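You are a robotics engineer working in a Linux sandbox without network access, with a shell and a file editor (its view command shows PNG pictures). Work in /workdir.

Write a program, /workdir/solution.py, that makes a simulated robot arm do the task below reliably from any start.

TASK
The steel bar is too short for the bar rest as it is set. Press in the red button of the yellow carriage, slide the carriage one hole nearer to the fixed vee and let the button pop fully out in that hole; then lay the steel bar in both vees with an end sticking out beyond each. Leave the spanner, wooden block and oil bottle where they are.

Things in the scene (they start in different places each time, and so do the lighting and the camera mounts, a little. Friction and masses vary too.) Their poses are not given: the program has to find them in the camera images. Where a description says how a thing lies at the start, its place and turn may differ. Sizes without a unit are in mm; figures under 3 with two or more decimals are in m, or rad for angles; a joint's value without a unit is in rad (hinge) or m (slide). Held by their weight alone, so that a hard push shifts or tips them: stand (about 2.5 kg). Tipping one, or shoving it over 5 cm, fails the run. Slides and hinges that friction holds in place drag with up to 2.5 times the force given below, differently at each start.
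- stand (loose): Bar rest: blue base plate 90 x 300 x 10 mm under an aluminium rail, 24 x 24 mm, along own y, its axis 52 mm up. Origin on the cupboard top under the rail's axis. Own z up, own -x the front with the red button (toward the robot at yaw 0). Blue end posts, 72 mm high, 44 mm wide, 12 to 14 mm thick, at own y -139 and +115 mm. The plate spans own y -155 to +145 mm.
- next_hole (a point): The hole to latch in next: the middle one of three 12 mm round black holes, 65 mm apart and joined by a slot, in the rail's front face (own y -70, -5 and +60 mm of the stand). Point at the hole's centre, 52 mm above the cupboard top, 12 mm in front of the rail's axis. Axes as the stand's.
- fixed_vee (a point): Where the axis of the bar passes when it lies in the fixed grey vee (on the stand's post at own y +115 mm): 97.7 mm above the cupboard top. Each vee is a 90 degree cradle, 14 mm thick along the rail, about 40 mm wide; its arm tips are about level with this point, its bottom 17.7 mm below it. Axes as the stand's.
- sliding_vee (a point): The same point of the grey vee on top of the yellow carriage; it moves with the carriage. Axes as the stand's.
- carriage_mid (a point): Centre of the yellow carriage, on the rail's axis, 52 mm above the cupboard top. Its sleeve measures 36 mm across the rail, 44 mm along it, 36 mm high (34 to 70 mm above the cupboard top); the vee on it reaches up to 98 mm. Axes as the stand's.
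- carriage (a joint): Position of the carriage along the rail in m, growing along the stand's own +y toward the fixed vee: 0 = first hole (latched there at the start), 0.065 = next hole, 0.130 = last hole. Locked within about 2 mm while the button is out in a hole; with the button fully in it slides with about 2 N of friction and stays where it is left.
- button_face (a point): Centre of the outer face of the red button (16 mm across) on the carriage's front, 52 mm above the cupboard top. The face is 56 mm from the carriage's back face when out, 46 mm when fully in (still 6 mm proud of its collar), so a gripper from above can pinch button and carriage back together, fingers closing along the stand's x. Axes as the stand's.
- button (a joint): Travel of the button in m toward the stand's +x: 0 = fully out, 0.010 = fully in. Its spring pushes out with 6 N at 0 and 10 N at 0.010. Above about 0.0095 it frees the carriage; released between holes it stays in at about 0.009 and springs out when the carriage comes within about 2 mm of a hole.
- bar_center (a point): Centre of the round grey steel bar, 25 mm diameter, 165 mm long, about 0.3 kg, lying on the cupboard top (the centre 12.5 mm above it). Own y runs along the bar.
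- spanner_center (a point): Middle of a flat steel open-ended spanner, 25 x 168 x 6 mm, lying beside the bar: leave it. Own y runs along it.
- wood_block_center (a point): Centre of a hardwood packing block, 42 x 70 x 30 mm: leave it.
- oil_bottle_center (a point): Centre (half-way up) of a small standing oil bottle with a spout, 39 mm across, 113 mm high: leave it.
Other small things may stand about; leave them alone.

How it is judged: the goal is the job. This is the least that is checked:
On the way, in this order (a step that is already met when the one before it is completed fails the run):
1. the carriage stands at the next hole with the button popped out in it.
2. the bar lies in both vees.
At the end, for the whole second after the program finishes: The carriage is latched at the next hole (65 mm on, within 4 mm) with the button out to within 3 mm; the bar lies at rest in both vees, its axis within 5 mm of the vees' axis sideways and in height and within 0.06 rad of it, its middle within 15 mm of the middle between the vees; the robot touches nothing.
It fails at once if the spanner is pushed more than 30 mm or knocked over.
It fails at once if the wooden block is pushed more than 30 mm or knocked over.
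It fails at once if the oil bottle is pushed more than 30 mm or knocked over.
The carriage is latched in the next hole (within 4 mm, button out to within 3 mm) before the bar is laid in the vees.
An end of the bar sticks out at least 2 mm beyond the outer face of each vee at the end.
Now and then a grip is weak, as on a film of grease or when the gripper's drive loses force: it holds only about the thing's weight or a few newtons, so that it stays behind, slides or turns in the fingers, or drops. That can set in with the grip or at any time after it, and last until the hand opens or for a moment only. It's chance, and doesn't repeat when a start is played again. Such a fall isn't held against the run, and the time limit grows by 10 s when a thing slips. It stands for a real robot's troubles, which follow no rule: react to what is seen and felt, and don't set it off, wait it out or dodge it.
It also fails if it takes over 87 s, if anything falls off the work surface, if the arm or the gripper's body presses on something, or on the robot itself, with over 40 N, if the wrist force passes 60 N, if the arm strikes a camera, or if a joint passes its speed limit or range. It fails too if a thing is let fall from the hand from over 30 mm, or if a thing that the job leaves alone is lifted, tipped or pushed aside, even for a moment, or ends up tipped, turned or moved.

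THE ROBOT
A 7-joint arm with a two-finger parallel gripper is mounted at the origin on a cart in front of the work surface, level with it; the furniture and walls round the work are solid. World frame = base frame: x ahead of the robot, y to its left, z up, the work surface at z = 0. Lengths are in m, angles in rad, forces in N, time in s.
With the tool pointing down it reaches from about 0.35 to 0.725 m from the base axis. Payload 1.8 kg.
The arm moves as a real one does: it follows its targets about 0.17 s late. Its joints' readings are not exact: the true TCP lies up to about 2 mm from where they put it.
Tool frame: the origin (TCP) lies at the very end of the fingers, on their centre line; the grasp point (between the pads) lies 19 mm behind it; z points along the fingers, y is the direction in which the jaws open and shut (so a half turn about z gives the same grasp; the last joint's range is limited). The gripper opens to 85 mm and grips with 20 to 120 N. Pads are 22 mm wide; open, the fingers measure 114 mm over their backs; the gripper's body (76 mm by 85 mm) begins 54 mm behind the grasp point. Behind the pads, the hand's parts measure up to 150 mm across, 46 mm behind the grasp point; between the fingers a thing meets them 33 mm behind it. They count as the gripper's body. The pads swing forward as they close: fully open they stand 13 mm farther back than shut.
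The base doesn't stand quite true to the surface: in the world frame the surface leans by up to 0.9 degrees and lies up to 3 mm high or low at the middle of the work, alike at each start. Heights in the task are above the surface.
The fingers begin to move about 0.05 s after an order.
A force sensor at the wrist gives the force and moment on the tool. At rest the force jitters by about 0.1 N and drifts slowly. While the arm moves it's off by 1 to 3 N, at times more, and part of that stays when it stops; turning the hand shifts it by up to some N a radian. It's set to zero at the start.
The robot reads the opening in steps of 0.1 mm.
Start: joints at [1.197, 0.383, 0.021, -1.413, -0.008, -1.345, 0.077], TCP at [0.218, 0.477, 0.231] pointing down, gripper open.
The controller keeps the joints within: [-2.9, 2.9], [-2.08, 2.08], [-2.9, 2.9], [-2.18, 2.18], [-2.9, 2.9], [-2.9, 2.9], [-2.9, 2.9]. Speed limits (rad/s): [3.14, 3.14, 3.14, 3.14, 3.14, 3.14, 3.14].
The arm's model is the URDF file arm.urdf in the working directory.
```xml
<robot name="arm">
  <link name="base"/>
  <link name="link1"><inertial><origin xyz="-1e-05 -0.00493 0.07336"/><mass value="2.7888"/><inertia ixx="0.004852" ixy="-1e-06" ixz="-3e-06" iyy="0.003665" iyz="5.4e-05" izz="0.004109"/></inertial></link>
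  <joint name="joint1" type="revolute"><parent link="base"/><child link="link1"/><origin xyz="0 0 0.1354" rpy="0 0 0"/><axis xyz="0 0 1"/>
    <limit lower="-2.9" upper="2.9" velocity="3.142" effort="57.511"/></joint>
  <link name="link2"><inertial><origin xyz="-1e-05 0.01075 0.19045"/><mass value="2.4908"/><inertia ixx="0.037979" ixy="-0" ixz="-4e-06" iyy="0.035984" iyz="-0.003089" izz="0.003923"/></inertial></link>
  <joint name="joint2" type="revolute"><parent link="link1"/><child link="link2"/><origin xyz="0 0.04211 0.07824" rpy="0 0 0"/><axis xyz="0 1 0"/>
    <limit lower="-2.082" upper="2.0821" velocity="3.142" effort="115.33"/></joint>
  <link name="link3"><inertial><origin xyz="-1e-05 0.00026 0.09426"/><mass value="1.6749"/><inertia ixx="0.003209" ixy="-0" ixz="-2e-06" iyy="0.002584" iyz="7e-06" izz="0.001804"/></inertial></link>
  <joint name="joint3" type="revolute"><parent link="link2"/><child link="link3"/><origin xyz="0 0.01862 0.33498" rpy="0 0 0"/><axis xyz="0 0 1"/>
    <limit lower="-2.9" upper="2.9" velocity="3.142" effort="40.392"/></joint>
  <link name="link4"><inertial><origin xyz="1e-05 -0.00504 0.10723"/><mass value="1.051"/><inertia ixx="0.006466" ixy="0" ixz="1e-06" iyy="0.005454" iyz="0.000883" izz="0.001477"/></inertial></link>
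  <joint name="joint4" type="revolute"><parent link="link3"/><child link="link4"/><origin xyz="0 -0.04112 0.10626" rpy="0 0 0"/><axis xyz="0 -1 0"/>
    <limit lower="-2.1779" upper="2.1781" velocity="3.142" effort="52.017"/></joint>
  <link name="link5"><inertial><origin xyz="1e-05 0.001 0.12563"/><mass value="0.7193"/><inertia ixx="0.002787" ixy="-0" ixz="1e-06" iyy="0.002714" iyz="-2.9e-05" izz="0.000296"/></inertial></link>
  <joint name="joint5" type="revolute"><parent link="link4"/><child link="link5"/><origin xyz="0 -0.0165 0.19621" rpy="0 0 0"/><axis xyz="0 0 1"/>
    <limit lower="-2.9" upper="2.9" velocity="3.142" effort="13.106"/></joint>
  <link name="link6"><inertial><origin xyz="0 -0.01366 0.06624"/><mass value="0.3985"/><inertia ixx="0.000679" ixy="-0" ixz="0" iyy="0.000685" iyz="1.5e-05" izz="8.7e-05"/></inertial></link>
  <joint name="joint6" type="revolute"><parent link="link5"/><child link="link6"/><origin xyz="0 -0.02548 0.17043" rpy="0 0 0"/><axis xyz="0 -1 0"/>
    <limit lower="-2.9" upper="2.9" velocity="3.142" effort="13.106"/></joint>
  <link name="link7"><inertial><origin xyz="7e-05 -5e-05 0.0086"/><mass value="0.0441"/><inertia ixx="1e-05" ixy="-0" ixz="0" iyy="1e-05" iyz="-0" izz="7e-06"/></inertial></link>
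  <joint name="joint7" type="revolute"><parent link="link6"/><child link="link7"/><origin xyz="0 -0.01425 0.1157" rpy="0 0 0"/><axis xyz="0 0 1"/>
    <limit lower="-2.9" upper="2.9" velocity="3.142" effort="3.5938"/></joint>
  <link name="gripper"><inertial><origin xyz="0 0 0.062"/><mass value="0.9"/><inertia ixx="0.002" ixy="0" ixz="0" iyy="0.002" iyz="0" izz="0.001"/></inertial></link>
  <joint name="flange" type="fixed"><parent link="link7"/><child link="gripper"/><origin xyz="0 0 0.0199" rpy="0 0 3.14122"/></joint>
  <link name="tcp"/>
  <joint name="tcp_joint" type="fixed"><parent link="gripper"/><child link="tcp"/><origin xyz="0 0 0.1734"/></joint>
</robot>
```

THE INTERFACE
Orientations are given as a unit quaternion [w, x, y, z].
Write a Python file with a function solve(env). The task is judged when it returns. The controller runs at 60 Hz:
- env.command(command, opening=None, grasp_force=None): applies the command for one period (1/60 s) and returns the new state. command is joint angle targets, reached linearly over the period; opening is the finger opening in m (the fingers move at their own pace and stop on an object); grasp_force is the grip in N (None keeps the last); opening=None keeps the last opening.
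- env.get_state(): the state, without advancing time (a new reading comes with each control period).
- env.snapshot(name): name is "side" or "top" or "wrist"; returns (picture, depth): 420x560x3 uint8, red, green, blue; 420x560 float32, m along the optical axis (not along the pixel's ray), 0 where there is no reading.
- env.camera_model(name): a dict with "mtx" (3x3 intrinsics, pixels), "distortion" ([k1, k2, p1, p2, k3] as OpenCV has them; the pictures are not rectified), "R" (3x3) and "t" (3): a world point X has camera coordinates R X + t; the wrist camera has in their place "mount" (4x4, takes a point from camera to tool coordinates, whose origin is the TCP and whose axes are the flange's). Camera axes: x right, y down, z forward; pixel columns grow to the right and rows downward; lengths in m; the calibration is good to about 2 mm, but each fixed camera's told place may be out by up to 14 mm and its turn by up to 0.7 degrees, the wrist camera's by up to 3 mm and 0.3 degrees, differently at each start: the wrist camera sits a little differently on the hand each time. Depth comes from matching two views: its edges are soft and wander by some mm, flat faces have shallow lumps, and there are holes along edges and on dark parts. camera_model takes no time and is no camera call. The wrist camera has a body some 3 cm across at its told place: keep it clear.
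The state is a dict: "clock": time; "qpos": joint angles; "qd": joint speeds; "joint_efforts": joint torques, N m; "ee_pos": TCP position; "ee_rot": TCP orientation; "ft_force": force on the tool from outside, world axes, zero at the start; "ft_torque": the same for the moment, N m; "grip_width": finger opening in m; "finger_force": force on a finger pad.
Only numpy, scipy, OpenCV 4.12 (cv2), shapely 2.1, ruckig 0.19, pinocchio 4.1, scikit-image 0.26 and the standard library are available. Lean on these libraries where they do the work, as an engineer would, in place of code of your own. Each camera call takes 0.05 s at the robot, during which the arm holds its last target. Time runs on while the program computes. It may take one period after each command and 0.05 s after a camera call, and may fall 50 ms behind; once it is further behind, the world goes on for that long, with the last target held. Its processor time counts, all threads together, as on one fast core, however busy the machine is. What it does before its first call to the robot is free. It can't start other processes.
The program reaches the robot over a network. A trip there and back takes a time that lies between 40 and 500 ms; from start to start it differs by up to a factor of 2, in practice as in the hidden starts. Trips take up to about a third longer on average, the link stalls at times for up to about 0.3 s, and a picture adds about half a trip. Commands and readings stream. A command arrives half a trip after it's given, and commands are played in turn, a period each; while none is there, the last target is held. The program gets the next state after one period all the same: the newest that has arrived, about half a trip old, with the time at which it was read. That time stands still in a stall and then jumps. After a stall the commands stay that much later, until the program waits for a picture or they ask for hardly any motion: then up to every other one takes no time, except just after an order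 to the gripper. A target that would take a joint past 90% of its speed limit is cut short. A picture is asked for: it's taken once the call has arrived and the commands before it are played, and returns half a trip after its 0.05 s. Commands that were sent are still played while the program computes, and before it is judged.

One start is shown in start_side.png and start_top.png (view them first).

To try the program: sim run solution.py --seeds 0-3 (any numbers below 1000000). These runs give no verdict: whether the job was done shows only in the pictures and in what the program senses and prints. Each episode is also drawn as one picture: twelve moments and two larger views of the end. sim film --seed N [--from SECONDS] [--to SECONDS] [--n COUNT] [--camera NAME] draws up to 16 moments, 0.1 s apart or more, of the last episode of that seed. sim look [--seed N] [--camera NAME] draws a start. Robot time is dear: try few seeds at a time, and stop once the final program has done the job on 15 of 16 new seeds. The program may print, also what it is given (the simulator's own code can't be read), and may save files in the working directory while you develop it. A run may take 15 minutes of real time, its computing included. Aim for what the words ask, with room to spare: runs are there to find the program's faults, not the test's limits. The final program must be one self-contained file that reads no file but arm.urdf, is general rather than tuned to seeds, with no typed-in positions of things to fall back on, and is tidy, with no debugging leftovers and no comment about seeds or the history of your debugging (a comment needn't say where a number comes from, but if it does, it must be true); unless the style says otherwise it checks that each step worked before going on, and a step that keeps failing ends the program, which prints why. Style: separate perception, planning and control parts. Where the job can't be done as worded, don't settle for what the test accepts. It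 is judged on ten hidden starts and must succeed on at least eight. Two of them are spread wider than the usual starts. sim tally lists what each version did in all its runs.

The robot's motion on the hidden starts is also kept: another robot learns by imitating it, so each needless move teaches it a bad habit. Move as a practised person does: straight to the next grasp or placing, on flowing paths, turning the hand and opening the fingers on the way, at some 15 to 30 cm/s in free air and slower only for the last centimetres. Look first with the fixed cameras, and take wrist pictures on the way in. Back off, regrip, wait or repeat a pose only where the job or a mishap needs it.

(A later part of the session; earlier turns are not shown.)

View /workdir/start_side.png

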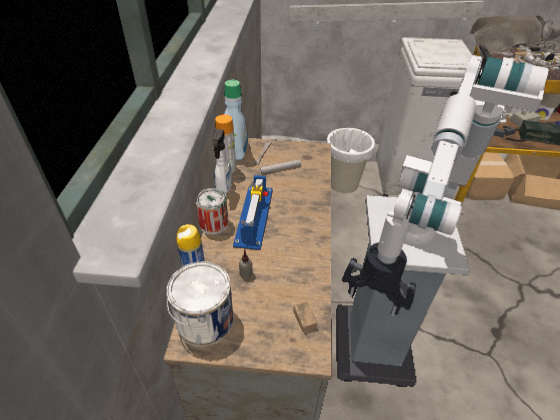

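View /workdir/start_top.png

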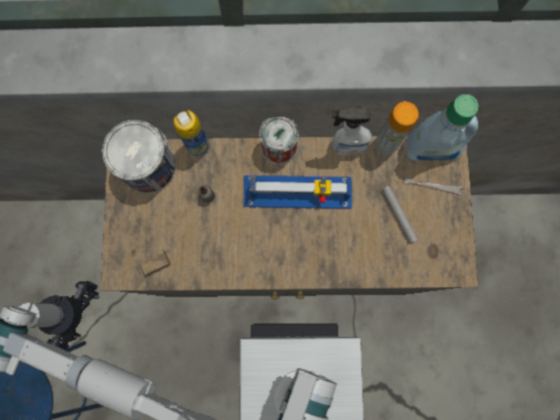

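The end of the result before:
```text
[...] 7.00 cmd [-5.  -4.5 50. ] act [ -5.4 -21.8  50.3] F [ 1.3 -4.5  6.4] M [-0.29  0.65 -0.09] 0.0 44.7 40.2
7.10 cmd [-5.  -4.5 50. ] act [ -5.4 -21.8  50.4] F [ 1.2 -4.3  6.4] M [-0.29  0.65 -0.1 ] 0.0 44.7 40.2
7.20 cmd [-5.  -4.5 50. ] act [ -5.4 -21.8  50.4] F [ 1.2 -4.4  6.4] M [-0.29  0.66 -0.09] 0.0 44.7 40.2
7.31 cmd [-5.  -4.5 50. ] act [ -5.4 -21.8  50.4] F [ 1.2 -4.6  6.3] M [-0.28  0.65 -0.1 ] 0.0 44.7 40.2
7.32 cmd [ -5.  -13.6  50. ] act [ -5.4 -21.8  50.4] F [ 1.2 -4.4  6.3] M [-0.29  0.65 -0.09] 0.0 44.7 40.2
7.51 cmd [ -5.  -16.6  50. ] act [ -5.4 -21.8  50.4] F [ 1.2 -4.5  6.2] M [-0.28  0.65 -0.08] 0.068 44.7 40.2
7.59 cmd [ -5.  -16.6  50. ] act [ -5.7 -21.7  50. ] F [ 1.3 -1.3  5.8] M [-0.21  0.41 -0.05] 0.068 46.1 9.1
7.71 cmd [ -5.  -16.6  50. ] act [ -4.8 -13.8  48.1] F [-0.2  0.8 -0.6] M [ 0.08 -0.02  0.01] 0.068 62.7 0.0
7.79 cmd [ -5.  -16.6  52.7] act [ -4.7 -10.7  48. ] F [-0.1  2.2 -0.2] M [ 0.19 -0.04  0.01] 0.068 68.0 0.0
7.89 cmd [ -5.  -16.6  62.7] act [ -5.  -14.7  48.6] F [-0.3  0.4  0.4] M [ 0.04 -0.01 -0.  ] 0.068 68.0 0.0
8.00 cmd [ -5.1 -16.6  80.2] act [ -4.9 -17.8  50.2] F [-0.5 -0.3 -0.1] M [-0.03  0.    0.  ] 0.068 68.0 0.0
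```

```bash
cd /workdir; cat > dev/jl.py <<'E'
import sys,pickle,glob;import numpy as np
f=sys.argv[1] if len(sys.argv[1])>3 else sorted(glob.glob('data/run_*'))[int(sys.argv[1])]
d=pickle.load(open(f,'rb'));a,b,st=float(sys.argv[2]),float(sys.argv[3]),int(sys.argv[4])
np.set_printoptions(suppress=True,linewidth=200)
for q,o,s in d['log'][::st]:
    if a<=s['clock']<=b: print('%.2f'%s['clock'],((s['qpos']-q)*1e3).round(1),s['joint_efforts'].round(2),s['ft_force'].round(1),round(s['grip_width'],4))
E
F=data/run_1799219728442225375.pkl; python3 dev/jl.py $F 10 12.6 10;echo; python3 dev/jl.py $F 15 17.6 10; echo; python3 dev/jl.py $F 20 22.6 12; echo; python3 dev/jl.py data/run_1799219714977334306.pkl 4 7.4 8;  python3 dev/log.py data/run_1799219714977334306.pkl 5 7.4 8
```

```text
10.07 [-0.9 -6.9  0.2 -0.9  0.3 -6.  -0.4] [  0.2  -15.43  -2.16   4.4   -0.77   0.4    0.1 ] [ 0.   0.8 -0.5] 0.068
10.23 [-0.9 -1.1  0.2 -0.9 -0.1 -0.9 -0.2] [  0.7  -15.1   -2.24   4.98  -0.77   0.41   0.09] [-0.1 -0.5 -0. ] 0.0586
10.40 [-0.4 -1.3  0.1 -0.1 -1.3  1.4  2.5] [  0.85 -14.08  -2.28   4.98  -0.63   0.38   0.03] [2.2 0.8 4.1] 0.0447
10.57 [-9.   0.7  0.3 -0.5 -1.7  3.5 -5.7] [  0.81 -14.09  -2.28   4.99  -0.65   0.43   0.05] [2.1 1.2 6.9] 0.0447
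10.74 [-27.2   1.1  -0.4  -0.4  -5.3   3.  -21.3] [  1.39 -16.73  -1.83   5.37  -0.43  -0.23   0.11] [ 2.6 -0.4  4.7] 0.0447
10.90 [-19.1   1.7  -4.7  -0.8 -18.    2.6  -6.3] [  2.79 -17.84  -0.8    5.4    0.52  -0.44   0.04] [ 3.  -4.2 -1.5] 0.0447
11.06 [ -8.6   1.7 -11.1  -1.  -13.4   2.3  -4.5] [  3.33 -18.66   0.81   5.6    0.53  -0.39   0.11] [ 2.4 -3.5 -2.1] 0.0447
11.23 [ -5.    1.7  -9.8  -1.1 -13.   -1.8  -5. ] [  4.44 -20.14   2.49   5.98   0.82  -0.04   0.1 ] [ 0.9 -5.3 -0.7] 0.0447
11.38 [ -3.2   1.4  -7.1  -1.  -10.8  -2.2  -3. ] [  4.3  -21.12   2.71   6.27   0.96   0.28   0.1 ] [-0.3 -4.9  2.5] 0.0447
11.57 [-1.2  1.  -3.9 -0.9 -7.9 -2.8 -0.7] [  3.88 -22.08   2.82   6.6    1.09   0.73   0.1 ] [-2.3 -4.5  6.5] 0.0447
11.74 [-0.8  1.  -3.8 -0.9 -8.3 -2.8  0. ] [  4.15 -22.08   2.97   6.59   1.12   0.72   0.1 ] [-2.2 -4.8  6.4] 0.0447
11.90 [-0.8  1.  -3.8 -0.9 -8.3 -2.8  0.1] [  4.15 -22.08   2.97   6.6    1.1    0.73   0.1 ] [-2.2 -5.   6.4] 0.0447
12.05 [-0.8  1.  -3.8 -0.9 -8.3 -2.8  0.1] [  4.14 -22.08   2.95   6.6    1.11   0.74   0.09] [-2.2 -5.   6.4] 0.0447
12.23 [-0.7  1.  -3.8 -0.9 -8.3 -2.8  0.1] [  4.14 -22.09   2.96   6.6    1.1    0.73   0.1 ] [-2.2 -5.1  6.6] 0.0447
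12.40 [-0.7  1.  -3.8 -0.9 -8.3 -2.8  0.1] [  4.16 -22.08   2.96   6.6    1.11   0.73   0.1 ] [-2.1 -5.   6.5] 0.0447
12.57 [26.8  0.5 -3.7 -1.3 -8.7 -2.7 28. ] [  0.54 -21.92   2.96   6.65   1.11   0.73  -0.11] [-2.2 -5.   6.6] 0.0447

15.23 [ 3.6 -1.8 -0.5 -1.  -0.6 -0.7 -0.1] [ -0.22 -15.22  -0.96   4.47  -0.74   0.42   0.1 ] [-0.8 -0.4  0.1] 0.068
15.39 [ 3.  -0.3 -0.6 -0.9 -0.4  0.6 -0.1] [ -1.38 -14.77  -0.77   5.07  -0.6    0.4    0.11] [0.  0.3 0.2] 0.0645
15.57 [ 2.7 -0.6 -0.1  0.3 -1.   1.4  1.8] [ -2.4  -14.54  -0.57   4.6   -0.52   0.31   0.06] [ 2.4  1.7 10.9] 0.0447
15.72 [ 0.5  1.4 -0.2 -1.  -0.4  4.9 -0.3] [ -2.37 -14.56  -0.56   5.09  -0.52   0.32   0.06] [2.6 1.8 8.4] 0.0447
15.89 [-11.8   0.8  -0.2  -0.6  -0.1   3.8 -12.8] [ -2.36 -14.55  -0.58   5.09  -0.53   0.32   0.06] [2.8 1.7 7.8] 0.0447
16.05 [-11.3   0.8  -0.2  -0.6  -0.2   3.8 -12. ] [  0.47 -16.75  -0.57   5.59  -0.53  -0.21   0.1 ] [2.7 1.8 7.9] 0.0447
16.23 [-8.1  1.  -0.7 -0.8 -6.3  3.4 -3.8] [  1.36 -17.09  -0.59   5.69  -0.4   -0.45   0.11] [ 2.9 -0.6  5.6] 0.0447
16.39 [-8.1  1.  -0.8 -0.8 -6.2  3.4 -3.9] [  1.83 -17.13  -0.59   5.72  -0.4   -0.42   0.1 ] [ 2.7 -0.7  5.8] 0.0447
16.56 [-7.9  1.  -0.8 -0.8 -6.6  3.4 -3.3] [  1.78 -17.14  -0.57   5.73  -0.41  -0.42   0.1 ] [ 2.7 -0.7  5.3] 0.0447
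16.72 [-7.9  1.  -0.8 -0.8 -6.5  3.4 -3.4] [  1.77 -17.13  -0.58   5.73  -0.41  -0.43   0.1 ] [ 2.8 -0.8  5.3] 0.0447
16.88 [-7.9  1.  -0.8 -0.8 -6.6  3.4 -3.4] [  1.75 -17.13  -0.58   5.73  -0.41  -0.43   0.11] [ 2.7 -0.7  5.2] 0.0447
17.06 [-7.9  1.1 -0.8 -0.8 -6.6  3.4 -3.4] [  1.76 -17.12  -0.59   5.72  -0.41  -0.43   0.12] [ 2.7 -0.8  5.3] 0.0447
17.23 [-7.9  1.  -0.8 -0.8 -6.6  3.4 -3.4] [  1.76 -17.13  -0.58   5.73  -0.41  -0.42   0.11] [ 2.7 -0.7  5.4] 0.0447
17.39 [-7.9  1.  -0.8 -0.8 -6.6  3.4 -3.3] [  1.75 -17.12  -0.58   5.72  -0.41  -0.42   0.1 ] [ 2.7 -0.7  5.3] 0.0447
17.55 [-5.8  1.  -0.8 -0.8 -6.6  3.4 -1.2] [  1.76 -17.13  -0.58   5.73  -0.42  -0.42   0.12] [ 2.7 -0.8  5.3] 0.0447

20.07 [ -0.7 -13.9   0.3  -1.    0.4 -12.6  -0.8] [ -0.24 -14.76  -0.4    3.96  -0.78   0.42   0.09] [-0.2  0.4 -0.4] 0.068
20.26 [-0.7 -1.9  0.3 -0.9  0.  -1.6 -0.4] [  0.18 -15.17  -0.55   4.81  -0.78   0.42   0.11] [-0.4 -0.2  0.1] 0.0675
20.48 [-0.4 -1.1  0.4  0.3 -1.6  1.2  2.7] [  0.52 -14.09  -0.69   4.92  -0.64   0.39   0.02] [2.6 1.5 7.7] 0.0447
20.68 [-7.   0.4  0.4 -0.6 -1.7  3.6 -3.9] [  0.6  -14.44  -0.69   5.02  -0.64   0.37   0.03] [2.5 1.3 7.6] 0.0447
20.88 [-7.2  0.6  0.2 -0.7 -5.3  3.3 -1.4] [  1.37 -16.57  -0.69   5.52  -0.45  -0.38   0.08] [2.8 0.  6. ] 0.0447
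21.07 [-7.   0.6  0.1 -0.7 -5.5  3.3 -0.6] [  1.55 -16.62  -0.7    5.53  -0.46  -0.46   0.09] [ 2.8 -0.1  5.8] 0.0447
21.27 [-6.9  0.6  0.1 -0.8 -5.8  3.3 -0.2] [  1.6  -16.63  -0.7    5.54  -0.47  -0.47   0.1 ] [ 2.9 -0.3  5.5] 0.0447
21.48 [-6.9  0.6  0.1 -0.7 -5.8  3.3 -0.1] [  1.6  -16.62  -0.7    5.54  -0.47  -0.48   0.11] [ 2.8 -0.2  5.7] 0.0447
21.68 [-6.8  0.6  0.1 -0.8 -5.8  3.3 -0.1] [  1.6  -16.62  -0.7    5.54  -0.47  -0.47   0.1 ] [ 2.8 -0.3  5.7] 0.0447
21.88 [-6.9  0.6  0.1 -0.7 -5.8  3.3 -0.1] [  1.59 -16.61  -0.69   5.54  -0.47  -0.47   0.11] [ 2.9 -0.3  5.7] 0.0447
22.07 [-6.9  0.6  0.1 -0.7 -5.8  3.3 -0.1] [  1.59 -16.61  -0.68   5.54  -0.47  -0.47   0.1 ] [ 2.8 -0.3  5.6] 0.0447
22.27 [-6.8  0.6  0.1 -0.7 -5.8  3.3 -0.1] [  1.58 -16.62  -0.7    5.53  -0.46  -0.49   0.09] [ 2.8 -0.3  5.7] 0.0447
22.48 [-5.9  0.6  0.1 -0.7 -5.8  3.3  0.8] [  1.55 -16.62  -0.69   5.54  -0.46  -0.48   0.09] [ 2.9 -0.2  5.7] 0.0447

4.11 [ 0.5 -5.6 -0.1 -2.3  0.  -4.6 -0.1] [ -1.34 -15.87  -2.16   5.33  -0.48   0.41   0.1 ] [0.4 0.2 0.5] 0.068
4.23 [ 0.5 -1.3 -0.1 -2.   0.2 -3.3  0.5] [ -1.44 -15.43  -2.2    6.28  -0.52   0.57   0.09] [-1.3  0.3  5.7] 0.0634
4.38 [ 3.4 -2.3 -1.1 -0.5 -4.5 -2.4 10.8] [ -1.49 -13.43  -1.69   5.78  -0.49   1.03   0.08] [ 0.5  0.3 12.5] 0.0449
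4.51 [ 0.7 -2.  -1.4 -0.9 -2.5 -1.5  5.8] [ -1.5  -13.39  -1.48   5.52  -0.38   1.09   0.05] [ 0.9  1.6 13.7] 0.0449
4.64 [-16.3  -2.9  -1.5  -5.8  -4.1   2.2  -9.8] [ -0.06 -13.57  -1.48   6.01  -0.39   0.99   0.12] [ 1.3  0.6 12.8] 0.0449
4.73 [-39.1  -6.1  -1.5 -11.6  -2.7   4.5 -33.4] [  1.4  -13.71  -1.47   6.69  -0.42   0.56   0.1 ] [ 0.8  0.5 11.9] 0.0449
4.91 [-47.5  -7.6 -11.8 -16.4  -6.7   5.6 -44.4] [  3.07 -13.89  -0.4    8.45  -0.37   0.33   0.18] [ 1.9 -2.5  4.6] 0.0449
5.04 [-60.9 -10.4 -12.  -22.1  -6.    8.1 -57.6] [  2.85 -13.96  -0.66   8.25  -0.35   0.31   0.2 ] [ 1.2 -1.9  4.6] 0.0449
5.17 [-68.  -12.4 -12.2 -26.5  -7.4   9.3 -63.9] [  3.71 -14.21   1.78   8.96   0.31   0.61   0.19] [ 0.9 -3.5  4.4] 0.0449
5.31 [-61.8 -12.6  -9.3 -26.2  -2.5   9.4 -59.5] [  2.73 -13.99   1.15   8.84   0.21   0.7    0.17] [ 0.4 -1.8  4.3] 0.0449
5.43 [-42.   -9.1  -9.  -19.4  -2.7   6.  -39.9] [  3.06 -14.17   1.31   9.08  -0.     0.76   0.15] [ 0.2 -2.2  5.8] 0.0449
5.56 [-22.   -5.   -8.9 -11.6  -2.1   2.3 -20.2] [  2.68 -14.29   1.31   9.09  -0.19   0.77   0.17] [-0.6 -1.7  6. ] 0.0449
5.71 [-6.3 -1.6 -6.9 -4.9 -1.2 -0.5 -4.6] [  2.27 -14.29   0.9    8.87  -0.34   0.69   0.11] [ 1.4 -2.3  6. ] 0.0449
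5.84 [-2.6 -0.9 -5.8 -3.2 -1.3 -1.2 -0.6] [  2.56 -14.33   0.91   8.9   -0.38   0.68   0.11] [ 0.6 -2.   6. ] 0.0449
5.97 [-2.  -0.6 -6.6 -2.9 -0.9 -1.4 -0.3] [  2.61 -14.34   0.91   8.94  -0.38   0.68   0.13] [ 0.5 -1.9  5.8] 0.0449
6.10 [-1.9 -0.6 -6.7 -2.8 -0.9 -1.4 -0.3] [  2.63 -14.35   0.91   8.95  -0.39   0.68   0.14] [ 0.5 -1.9  5.8] 0.0449
6.23 [-1.9 -0.6 -6.7 -2.8 -1.  -1.4 -0.2] [  2.62 -14.34   0.91   8.96  -0.39   0.68   0.14] [ 0.5 -2.   5.8] 0.0449
6.38 [-1.9 -0.6 -6.7 -2.8 -1.  -1.4 -0.2] [  2.62 -14.33   0.91   8.95  -0.39   0.69   0.14] [ 0.5 -1.9  5.8] 0.0449
6.51 [-1.9 -0.6 -6.7 -2.8 -1.  -1.4 -0.2] [  2.62 -14.34   0.91   8.96  -0.39   0.68   0.15] [ 0.4 -1.9  5.9] 0.0449
6.63 [-1.9 -0.6 -6.7 -2.8 -1.  -1.4 -0.2] [  2.62 -14.33   0.91   8.97  -0.39   0.68   0.15] [ 0.4 -1.9  5.8] 0.0449
6.77 [-1.9 -0.6 -6.7 -2.9 -1.  -1.4 -0.2] [  2.62 -14.34   0.9    8.95  -0.39   0.67   0.15] [ 0.5 -1.9  5.8] 0.0449
6.89 [-1.9 -0.6 -6.7 -2.8 -0.9 -1.4 -0.2] [  2.62 -14.34   0.91   8.95  -0.39   0.67   0.14] [ 0.6 -2.   5.9] 0.0449
7.04 [ 6.4  1.4 -6.7  1.  -1.2 -3.2  8.2] [  2.62 -14.33   0.91   8.96  -0.38   0.69   0.14] [ 0.5 -2.1  5.8] 0.0449
7.17 [ 6.1  1.3 -6.4  1.  -1.1 -3.2  7.9] [ -0.58 -16.28   0.9    7.6   -0.36   0.92  -0.08] [ 0.5 -1.8  6. ] 0.0449
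7.30 [ 3.   2.9  1.8 -0.5  3.4 -0.5  4.3] [  0.04 -19.17   0.82   7.73  -0.47   0.48  -0.12] [ 0.8 -0.3  0.5] 0.0616
5.04 cmd [ -5.  -25.8  50. ] act [ -5.6 -67.9  50.4] F [ 1.  -2.   4.6] M [-0.11  0.92  0.07] 0.0 44.9 40.4
5.17 cmd [ -5.  -13.8  50. ] act [ -5.5 -60.7  50.3] F [ 0.5 -3.6  4.5] M [-0.17  1.11  0.05] 0.0 44.9 40.4
5.31 cmd [-5.  -4.8 50. ] act [ -5.6 -45.8  50.2] F [ 0.2 -1.8  4.3] M [-0.29  1.17  0.04] 0.0 44.9 40.5
5.43 cmd [-5.  -4.4 50. ] act [ -5.6 -34.3  50.1] F [-0.  -2.1  5.8] M [-0.32  1.2   0.03] 0.0 44.9 40.5
5.56 cmd [-5.  -4.5 50. ] act [ -5.7 -22.9  50. ] F [-0.7 -1.5  6. ] M [-0.33  1.2   0.04] 0.0 44.9 40.4
5.71 cmd [-5.  -4.5 50. ] act [ -5.8 -12.6  49.9] F [ 1.1 -2.4  6. ] M [-0.34  1.15 -0.01] 0.0 44.9 40.5
5.84 cmd [-5.  -4.5 50. ] act [-5.8 -9.9 49.9] F [ 0.4 -2.   6. ] M [-0.35  1.14 -0.01] 0.0 44.9 40.5
5.97 cmd [-5.  -4.5 50. ] act [-5.8 -9.9 49.9] F [ 0.3 -1.9  5.9] M [-0.31  1.15  0.02] 0.0 44.9 40.5
6.10 cmd [-5.  -4.5 50. ] act [-5.8 -9.9 49.9] F [ 0.3 -1.8  5.8] M [-0.31  1.16  0.03] 0.0 44.9 40.5
6.23 cmd [-5.  -4.5 50. ] act [-5.8 -9.9 49.9] F [ 0.3 -2.   5.8] M [-0.31  1.17  0.02] 0.0 44.9 40.5
6.38 cmd [-5.  -4.5 50. ] act [-5.8 -9.9 49.9] F [ 0.4 -1.9  5.9] M [-0.3   1.16  0.02] 0.0 44.9 40.5
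6.51 cmd [-5.  -4.5 50. ] act [-5.8 -9.9 49.9] F [ 0.3 -1.9  5.9] M [-0.31  1.16  0.02] 0.0 44.9 40.5
6.63 cmd [-5.  -4.5 50. ] act [-5.8 -9.9 49.9] F [ 0.3 -1.9  5.8] M [-0.31  1.16  0.02] 0.0 44.9 40.5
6.77 cmd [-5.  -4.5 50. ] act [-5.8 -9.9 49.9] F [ 0.4 -1.9  5.8] M [-0.31  1.16  0.02] 0.0 44.9 40.5
6.89 cmd [-5.  -4.5 50. ] act [-5.8 -9.9 49.9] F [ 0.5 -2.   5.9] M [-0.32  1.16  0.03] 0.0 44.9 40.5
7.04 cmd [-5.  -9.2 50. ] act [-5.8 -9.9 49.9] F [ 0.3 -2.1  5.8] M [-0.32  1.16  0.03] 0.0 44.9 40.5
7.17 cmd [-5.  -9.2 50. ] act [-5.8 -9.9 49.9] F [ 0.4 -1.8  6. ] M [-0.34  1.16  0.01] 0.068 44.9 40.5
7.30 cmd [-5.  -9.2 50.2] act [-6.8 -6.2 48.2] F [ 0.8 -0.4  0.5] M [-0.02  0.01 -0.01] 0.068 61.6 0.0
```

```bash
cd /workdir; cat > dev/lib.py <<'E'
import sys,pickle,glob;sys.path.insert(0,'.')
from solution import *
np.set_printoptions(suppress=True,linewidth=200)
def load(f):
    d=pickle.load(open(f,'rb'));d['rays']={n:pixel_rays(m) for n,m in d['models'].items()};return d
def wview(d,i):
    n,(im,dep),s,k,st=d['pics'][i];h=tool_pose(s)
    return View(im,dep,d['rays']['wrist'],h*pin.SE3(d['mount'])),h,Stand(pin.SE3(st[0]),st[1]),im
E
cat > dev/pl.py <<'E'
from lib import *
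rows=[]
for f in sorted(glob.glob('data/run_*'))[-4:]:
    d=load(f);row=[]
    for i in(1,2):
        v,h,g,im=wview(d,i);st=measure_stand(v,g);pose=st.pose
        blue=v.blue();flat = shrunk(v.valid & (abs(v.height - PLATE_TOP / 2) < 0.012), 3)
        rim=cv2.morphologyEx(blue.astype(np.uint8), cv2.MORPH_GRADIENT, cv2.getStructuringElement(cv2.MORPH_CROSS, (3, 3))) > 0
        x,y,_=to_local(pose,v.at_height(rim&flat,PLATE_TOP)).T
        s=(abs(abs(x)-.045)<.003)&(abs(y)<.1)
        print(f[-8:],i,round(st.carriage*1e3,1),'halfw',np.mean(abs(x[s]))*1e3,[np.percentile(y[(abs(x)<.042)&(abs(y-e)<.005)]*1e3,[5,50,95]).round(1) for e in PLATE_ENDS if ((abs(x)<.042)&(abs(y-e)<.005)).sum()>5],(pin.SE3(d['mount']).translation-d['models']['wrist']['mount'][:3,3]).round(4))
        o=im[...,::-1].copy();o[rim&flat]=(0,255,0);row.append(cv2.resize(o[:380,200:420],None,fx=2,fy=2,interpolation=0))
    rows+=row
cv2.imwrite('pics/m.png',np.vstack([np.hstack(rows[:4]),np.hstack(rows[4:])]))
E
python3 dev/pl.py
```

View /workdir/pics/m.png

```text
3291.pkl 1 -70.3 halfw 44.35567777083042 [array([-155.7, -155. , -154.3])] [ 0.0018 -0.0016 -0.0002]
3291.pkl 2 -3.6 halfw 44.33100915813956 [array([-152.8, -152.1, -151.4]), array([144.1, 144.8, 145.5])] [ 0.0018 -0.0016 -0.0002]
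4306.pkl 1 -73.0 halfw 44.174982386569575 [array([-155.8, -155. , -153.9])] [ 0.0025 -0.0006  0.    ]
4306.pkl 2 -5.7 halfw 44.141018739305224 [array([-152.7, -151.4, -151.1]), array([144.1, 144.7, 145.3])] [ 0.0025 -0.0006  0.    ]
5375.pkl 1 -72.9 halfw 44.13019215022805 [array([-156.1, -155. , -153.9])] [-0.0001 -0.0005  0.0008]
5375.pkl 2 -20.8 halfw 44.146494178976106 [array([-155.1, -153.9, -153.7])] [-0.0001 -0.0005  0.0008]
2010.pkl 1 -73.1 halfw 44.145443238230094 [array([-156.1, -155. , -154.5])] [0.0014 0.0016 0.0001]
2010.pkl 2 -15.4 halfw 44.14443435169761 [array([-153.9, -153.3, -152. ]), array([144.2, 144.8, 145.1])] [0.0014 0.0016 0.0001]
```

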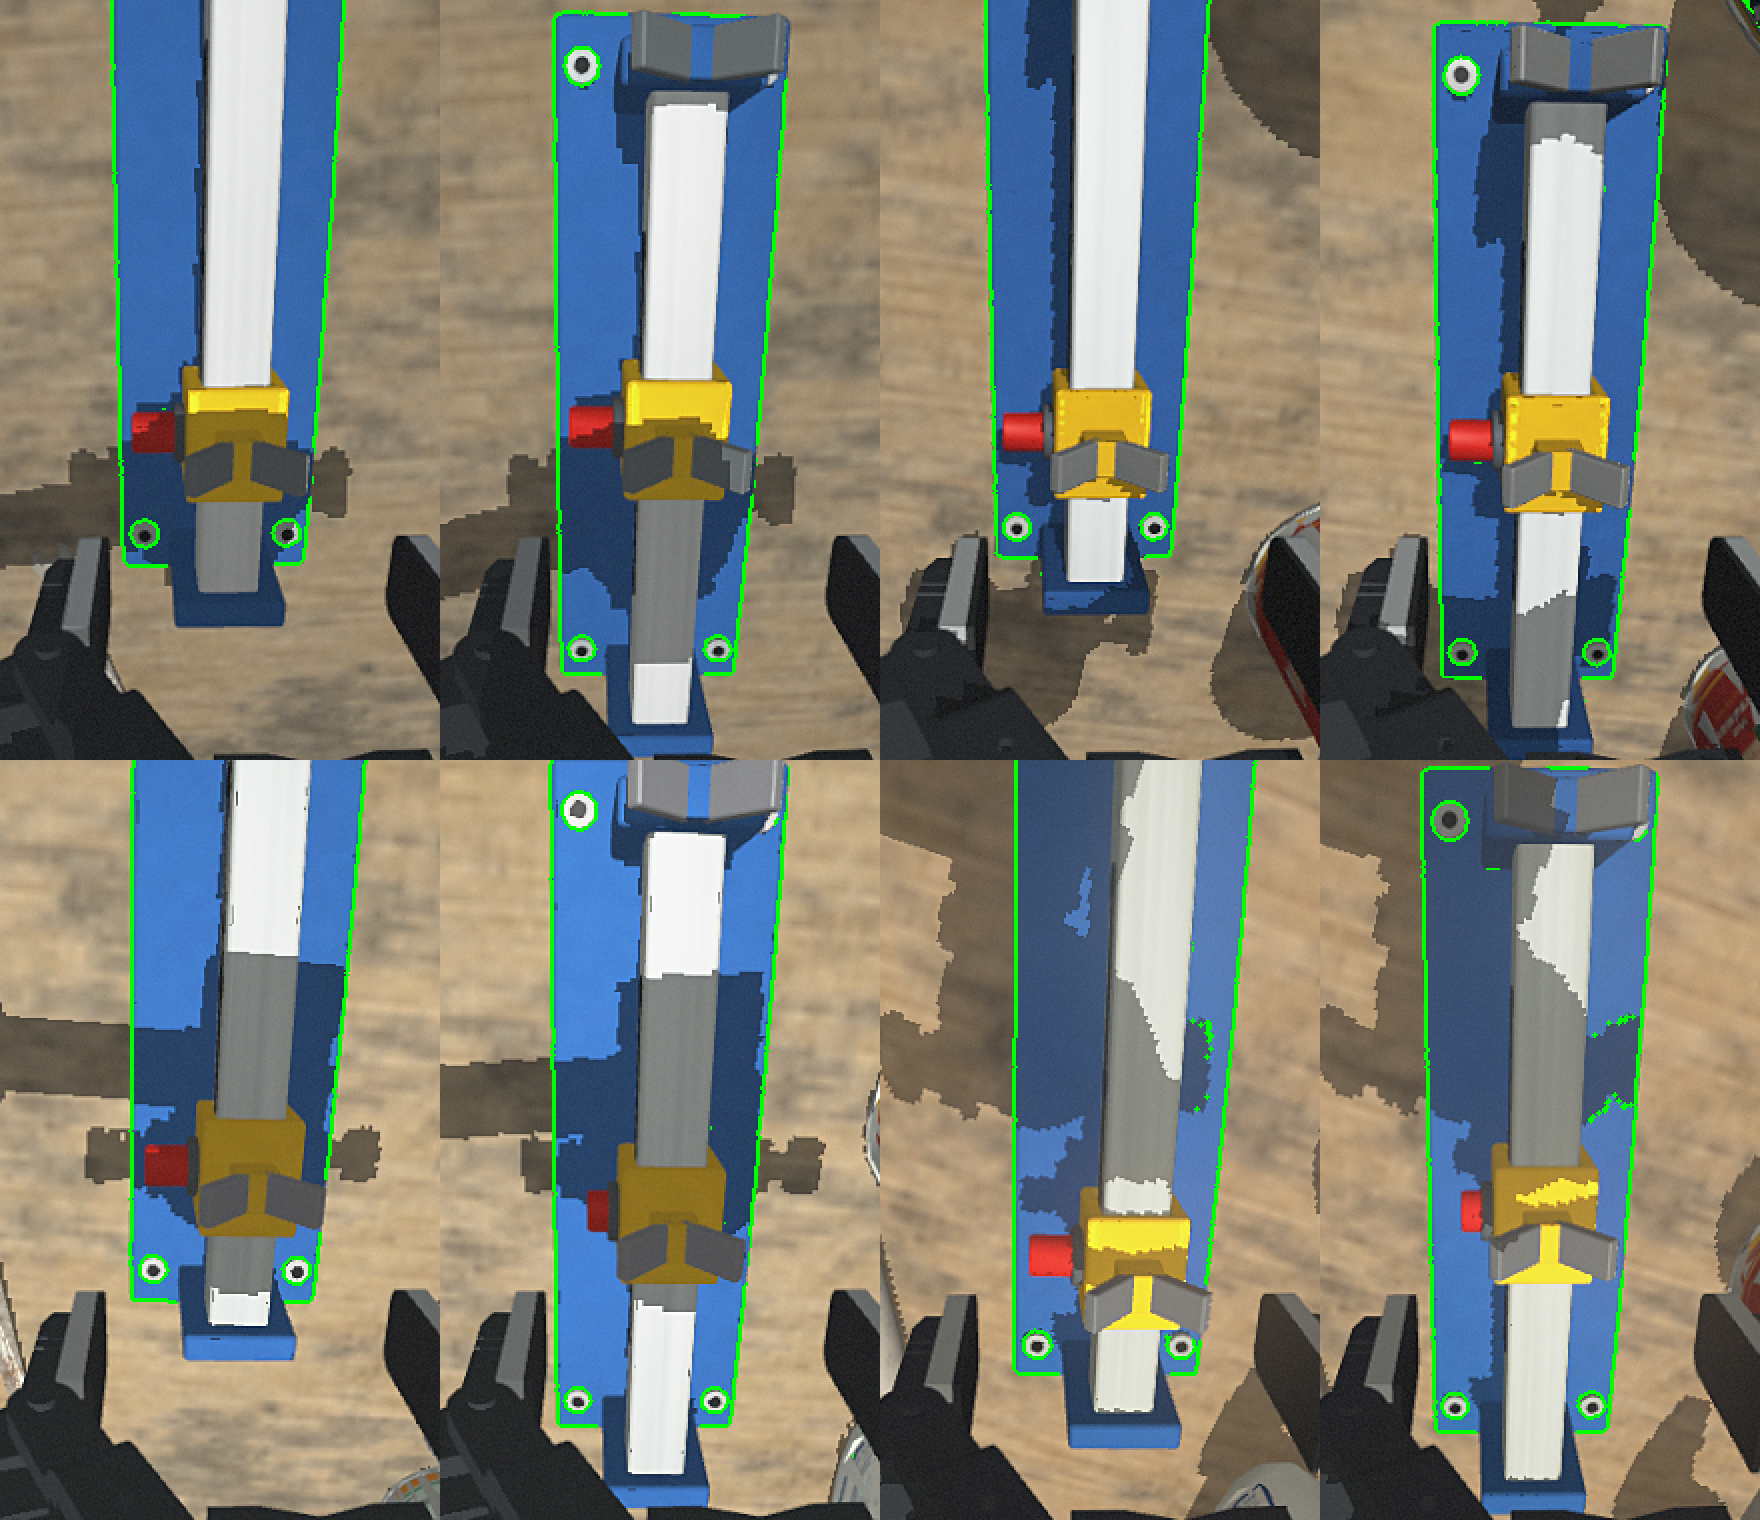

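```bash
cd /workdir; cat > dev/pl2.py <<'E'
from lib import *
def an(tag,v,im,g):
    st=measure_stand(v,g)
    if st is None: print(tag,None);return
    pose=st.pose
    def ortho(h,xs,ys,img):
        X,Y=np.meshgrid(xs,ys);P=to_world(pose,np.dstack([X,Y,np.full_like(X,h)])).reshape(-1,3)
        uv=cv2.projectPoints(to_local(v.cam,P),np.zeros(3),np.zeros(3),v.m['mtx'],v.m['distortion'])[0].reshape(*X.shape,2).astype('f4')
        return cv2.remap(img,uv[...,0],uv[...,1],cv2.INTER_LINEAR,borderValue=np.nan)
    f=im.astype('f4');br=f[...,2]-f[...,0]
    def edge(t,prof):
        if np.isnan(prof).any():return np.nan
        g=abs(np.gradient(prof));i=g.argmax();w=g*(abs(t-t[i])<.0015);return round(1e3*(w*t).sum()/w.sum(),1)
    o=[]
    for e in(-.045,.045):
        t=e+np.arange(-.005,.005,.0001);o.append(edge(t,ortho(.01,t,np.arange(-.04,.03,.001),br).mean(0)))
    for e in PLATE_ENDS:
        t=e+np.arange(-.006,.006,.0001);o.append(edge(t,ortho(.01,np.arange(-.042,-.036,.0005),t,br).mean(1)))
    b=[]
    for e in(-.008,.008):
        t=st.carriage+e+np.arange(-.004,.004,.0001);b.append(edge(t,ortho(.052,np.arange(-.027,-.024,.0005),t,br).mean(1)))
    sc=[]
    for bl in blobs(~v.blue(),40):
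        if bl.sum()<400:
            c=to_local(pose,v.at_height(bl,.011)).mean(0)
            if abs(c[0])<.04 and abs(c[1])>.12:sc.append((c[:2]*1e3).round(1).tolist())
    hh=v.height[shrunk(v.blue()&(v.height<.02)&v.valid,5)]
    print(tag,'eye',(1e3*to_local(pose,v.eye)).round(0),np.array(o),'btn',np.array(b),round(np.mean(b),1),round(st.carriage*1e3,1),sc,np.median(hh).round(4))
    return ortho(.052,np.arange(-.05,.05,.0002),np.arange(.15,-.16,-.0002),f)
for f in sorted(glob.glob('data/run_*'))[-6:]:
    d=load(f)
    for i in(1,2,3):
        if i==3 and len(d['pics'])<7:continue
        v,h,g,im=wview(d,i);v.cam=h*pin.SE3(d['mount']);v.m=d['models']['wrist'];an(f[-8:-4],v,im,g)
d=pickle.load(open(sorted(glob.glob('data/exp1_*'))[-1],'rb'));a=d['ang'];g=Stand(frame(d['o'],[np.cos(a),np.sin(a),0],UP))
for im,dep,s,m in d['pics']:
    c=tool_pose(s)*shifted(pin.SE3(m['mount']),np.array([.0018,-.0015,0]));v=View(im,dep,pixel_rays(m),c);v.cam=c;v.m=m;an('exp',v,im,g)
E
python3 dev/pl2.py
```

```text
4859 eye [-30.  12. 282.] [ -44.4   44.3 -155.2    nan] btn [-79.3 -62.4] -70.8 -70.9 [[-33.9, -137.4], [34.3, -137.4]] 0.01
4859 eye [-28.  18. 273.] [ -44.4   44.3 -155.1    nan] btn [-65.6 -49.4] -57.5 -57.2 [[-34.0, -137.3], [34.2, -137.6]] 0.01
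4859 eye [-29.  26. 275.] [ -44.4   44.3 -155.2    nan] btn [-65.9 -49.1] -57.5 -57.2 [[34.3, -137.6], [-33.9, -137.4]] 0.01
1235 eye [-31.  13. 282.] [ -44.4   44.3 -155.2    nan] btn [-79.  -62.4] -70.7 -70.6 [[-33.8, -137.1], [34.2, -137.4]] 0.01
1235 eye [-30.  82. 276.] [ -44.5   44.4 -152.4  145.1] btn [-10.6   6.1] -2.2 -2.1 [[-33.7, 126.0], [-34.0, -135.4], [34.3, -135.6]] 0.01
3291 eye [-31.  13. 282.] [ -44.3   44.4 -154.9    nan] btn [-78.7 -62.1] -70.4 -70.3 [[-34.0, -136.8], [34.3, -137.0]] 0.01
3291 eye [-29.  73. 276.] [ -44.4   44.4 -152.3    nan] btn [-12.    4.5] -3.8 -3.6 [[-33.8, 126.1], [34.5, -135.4], [-34.0, -135.3]] 0.01
4306 eye [-26.  14. 293.] [ -44.2   44.2 -155.1    nan] btn [-80.8 -64.3] -72.6 -73.0 [[-33.7, -137.1], [34.4, -137.2]] 0.01
4306 eye [-29.  77. 276.] [ -44.3   44.2 -152.1  144.6] btn [-13.9   2.3] -5.8 -5.7 [[-33.7, 125.9], [-33.8, -134.7], [34.2, -134.9]] 0.01
5375 eye [-35.   1. 282.] [ -44.4   44.1 -154.8    nan] btn [-80.9 -64.5] -72.7 -72.9 [[-34.5, -137.3], [33.7, -137.7]] 0.01
5375 eye [-28.  66. 275.] [ -44.4   44.2 -154.7    nan] btn [-29.3 -12.5] -20.9 -20.8 [[-33.5, 123.2], [34.3, -137.7], [-34.1, -137.7]] 0.0099
5375 eye [-26.  60. 275.] [ -44.4   44.3 -154.4    nan] btn [-20.1  -3.8] -12.0 -11.8 [[-33.6, 123.6], [34.3, -137.3], [-33.8, -137.4]] 0.0099
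2010 eye [-37.  29. 273.] [ -44.4   44.5 -155.8    nan] btn [-81.6 -64.3] -72.9 -73.1 [[-33.1, -138.4]] 0.0099
2010 eye [-25.  72. 276.] [ -44.4   44.5 -153.     nan] btn [-23.6  -6.8] -15.2 -15.4 [[-33.6, 125.9], [34.4, -135.5], [-34.1, -135.6]] 0.01
2010 eye [-26.  67. 276.] [ -44.4   44.4 -154.4    nan] btn [-24.5  -8. ] -16.2 -15.9 [[-33.6, 124.4], [-34.3, -136.9], [34.4, -137.1]] 0.01
exp eye [-23.  13. 304.] [ -44.4   44.4 -155.6    nan] btn [-79.6 -63.2] -71.4 -71.4 [[-34.0, -137.7], [34.2, -137.8]] 0.01
exp eye [-23.  13. 264.] [ -44.3   44.3 -155.     nan] btn [-79.2 -62.2] -70.7 -70.6 [[34.4, -137.2], [-34.0, -137.1]] 0.01
exp eye [-23.  80. 264.] [ -44.4   44.4 -152.5    nan] btn [-78.5 -59.1] -68.8 -68.7 [[-33.8, 125.9], [-33.9, -135.5]] 0.0099
exp eye [-83.  80. 264.] [ -44.8   44.8 -152.5    nan] btn [-78.1 -59.2] -68.6 -68.7 [[-32.5, 126.0], [-32.6, -135.7]] 0.01
exp eye [  26. -151.  276.] [ -44.6   44.1 -154.9  146.9] btn [-77.2 -60.9] -69.0 -69.2 [[34.4, -134.6], [-37.5, -135.2]] 0.0099
```

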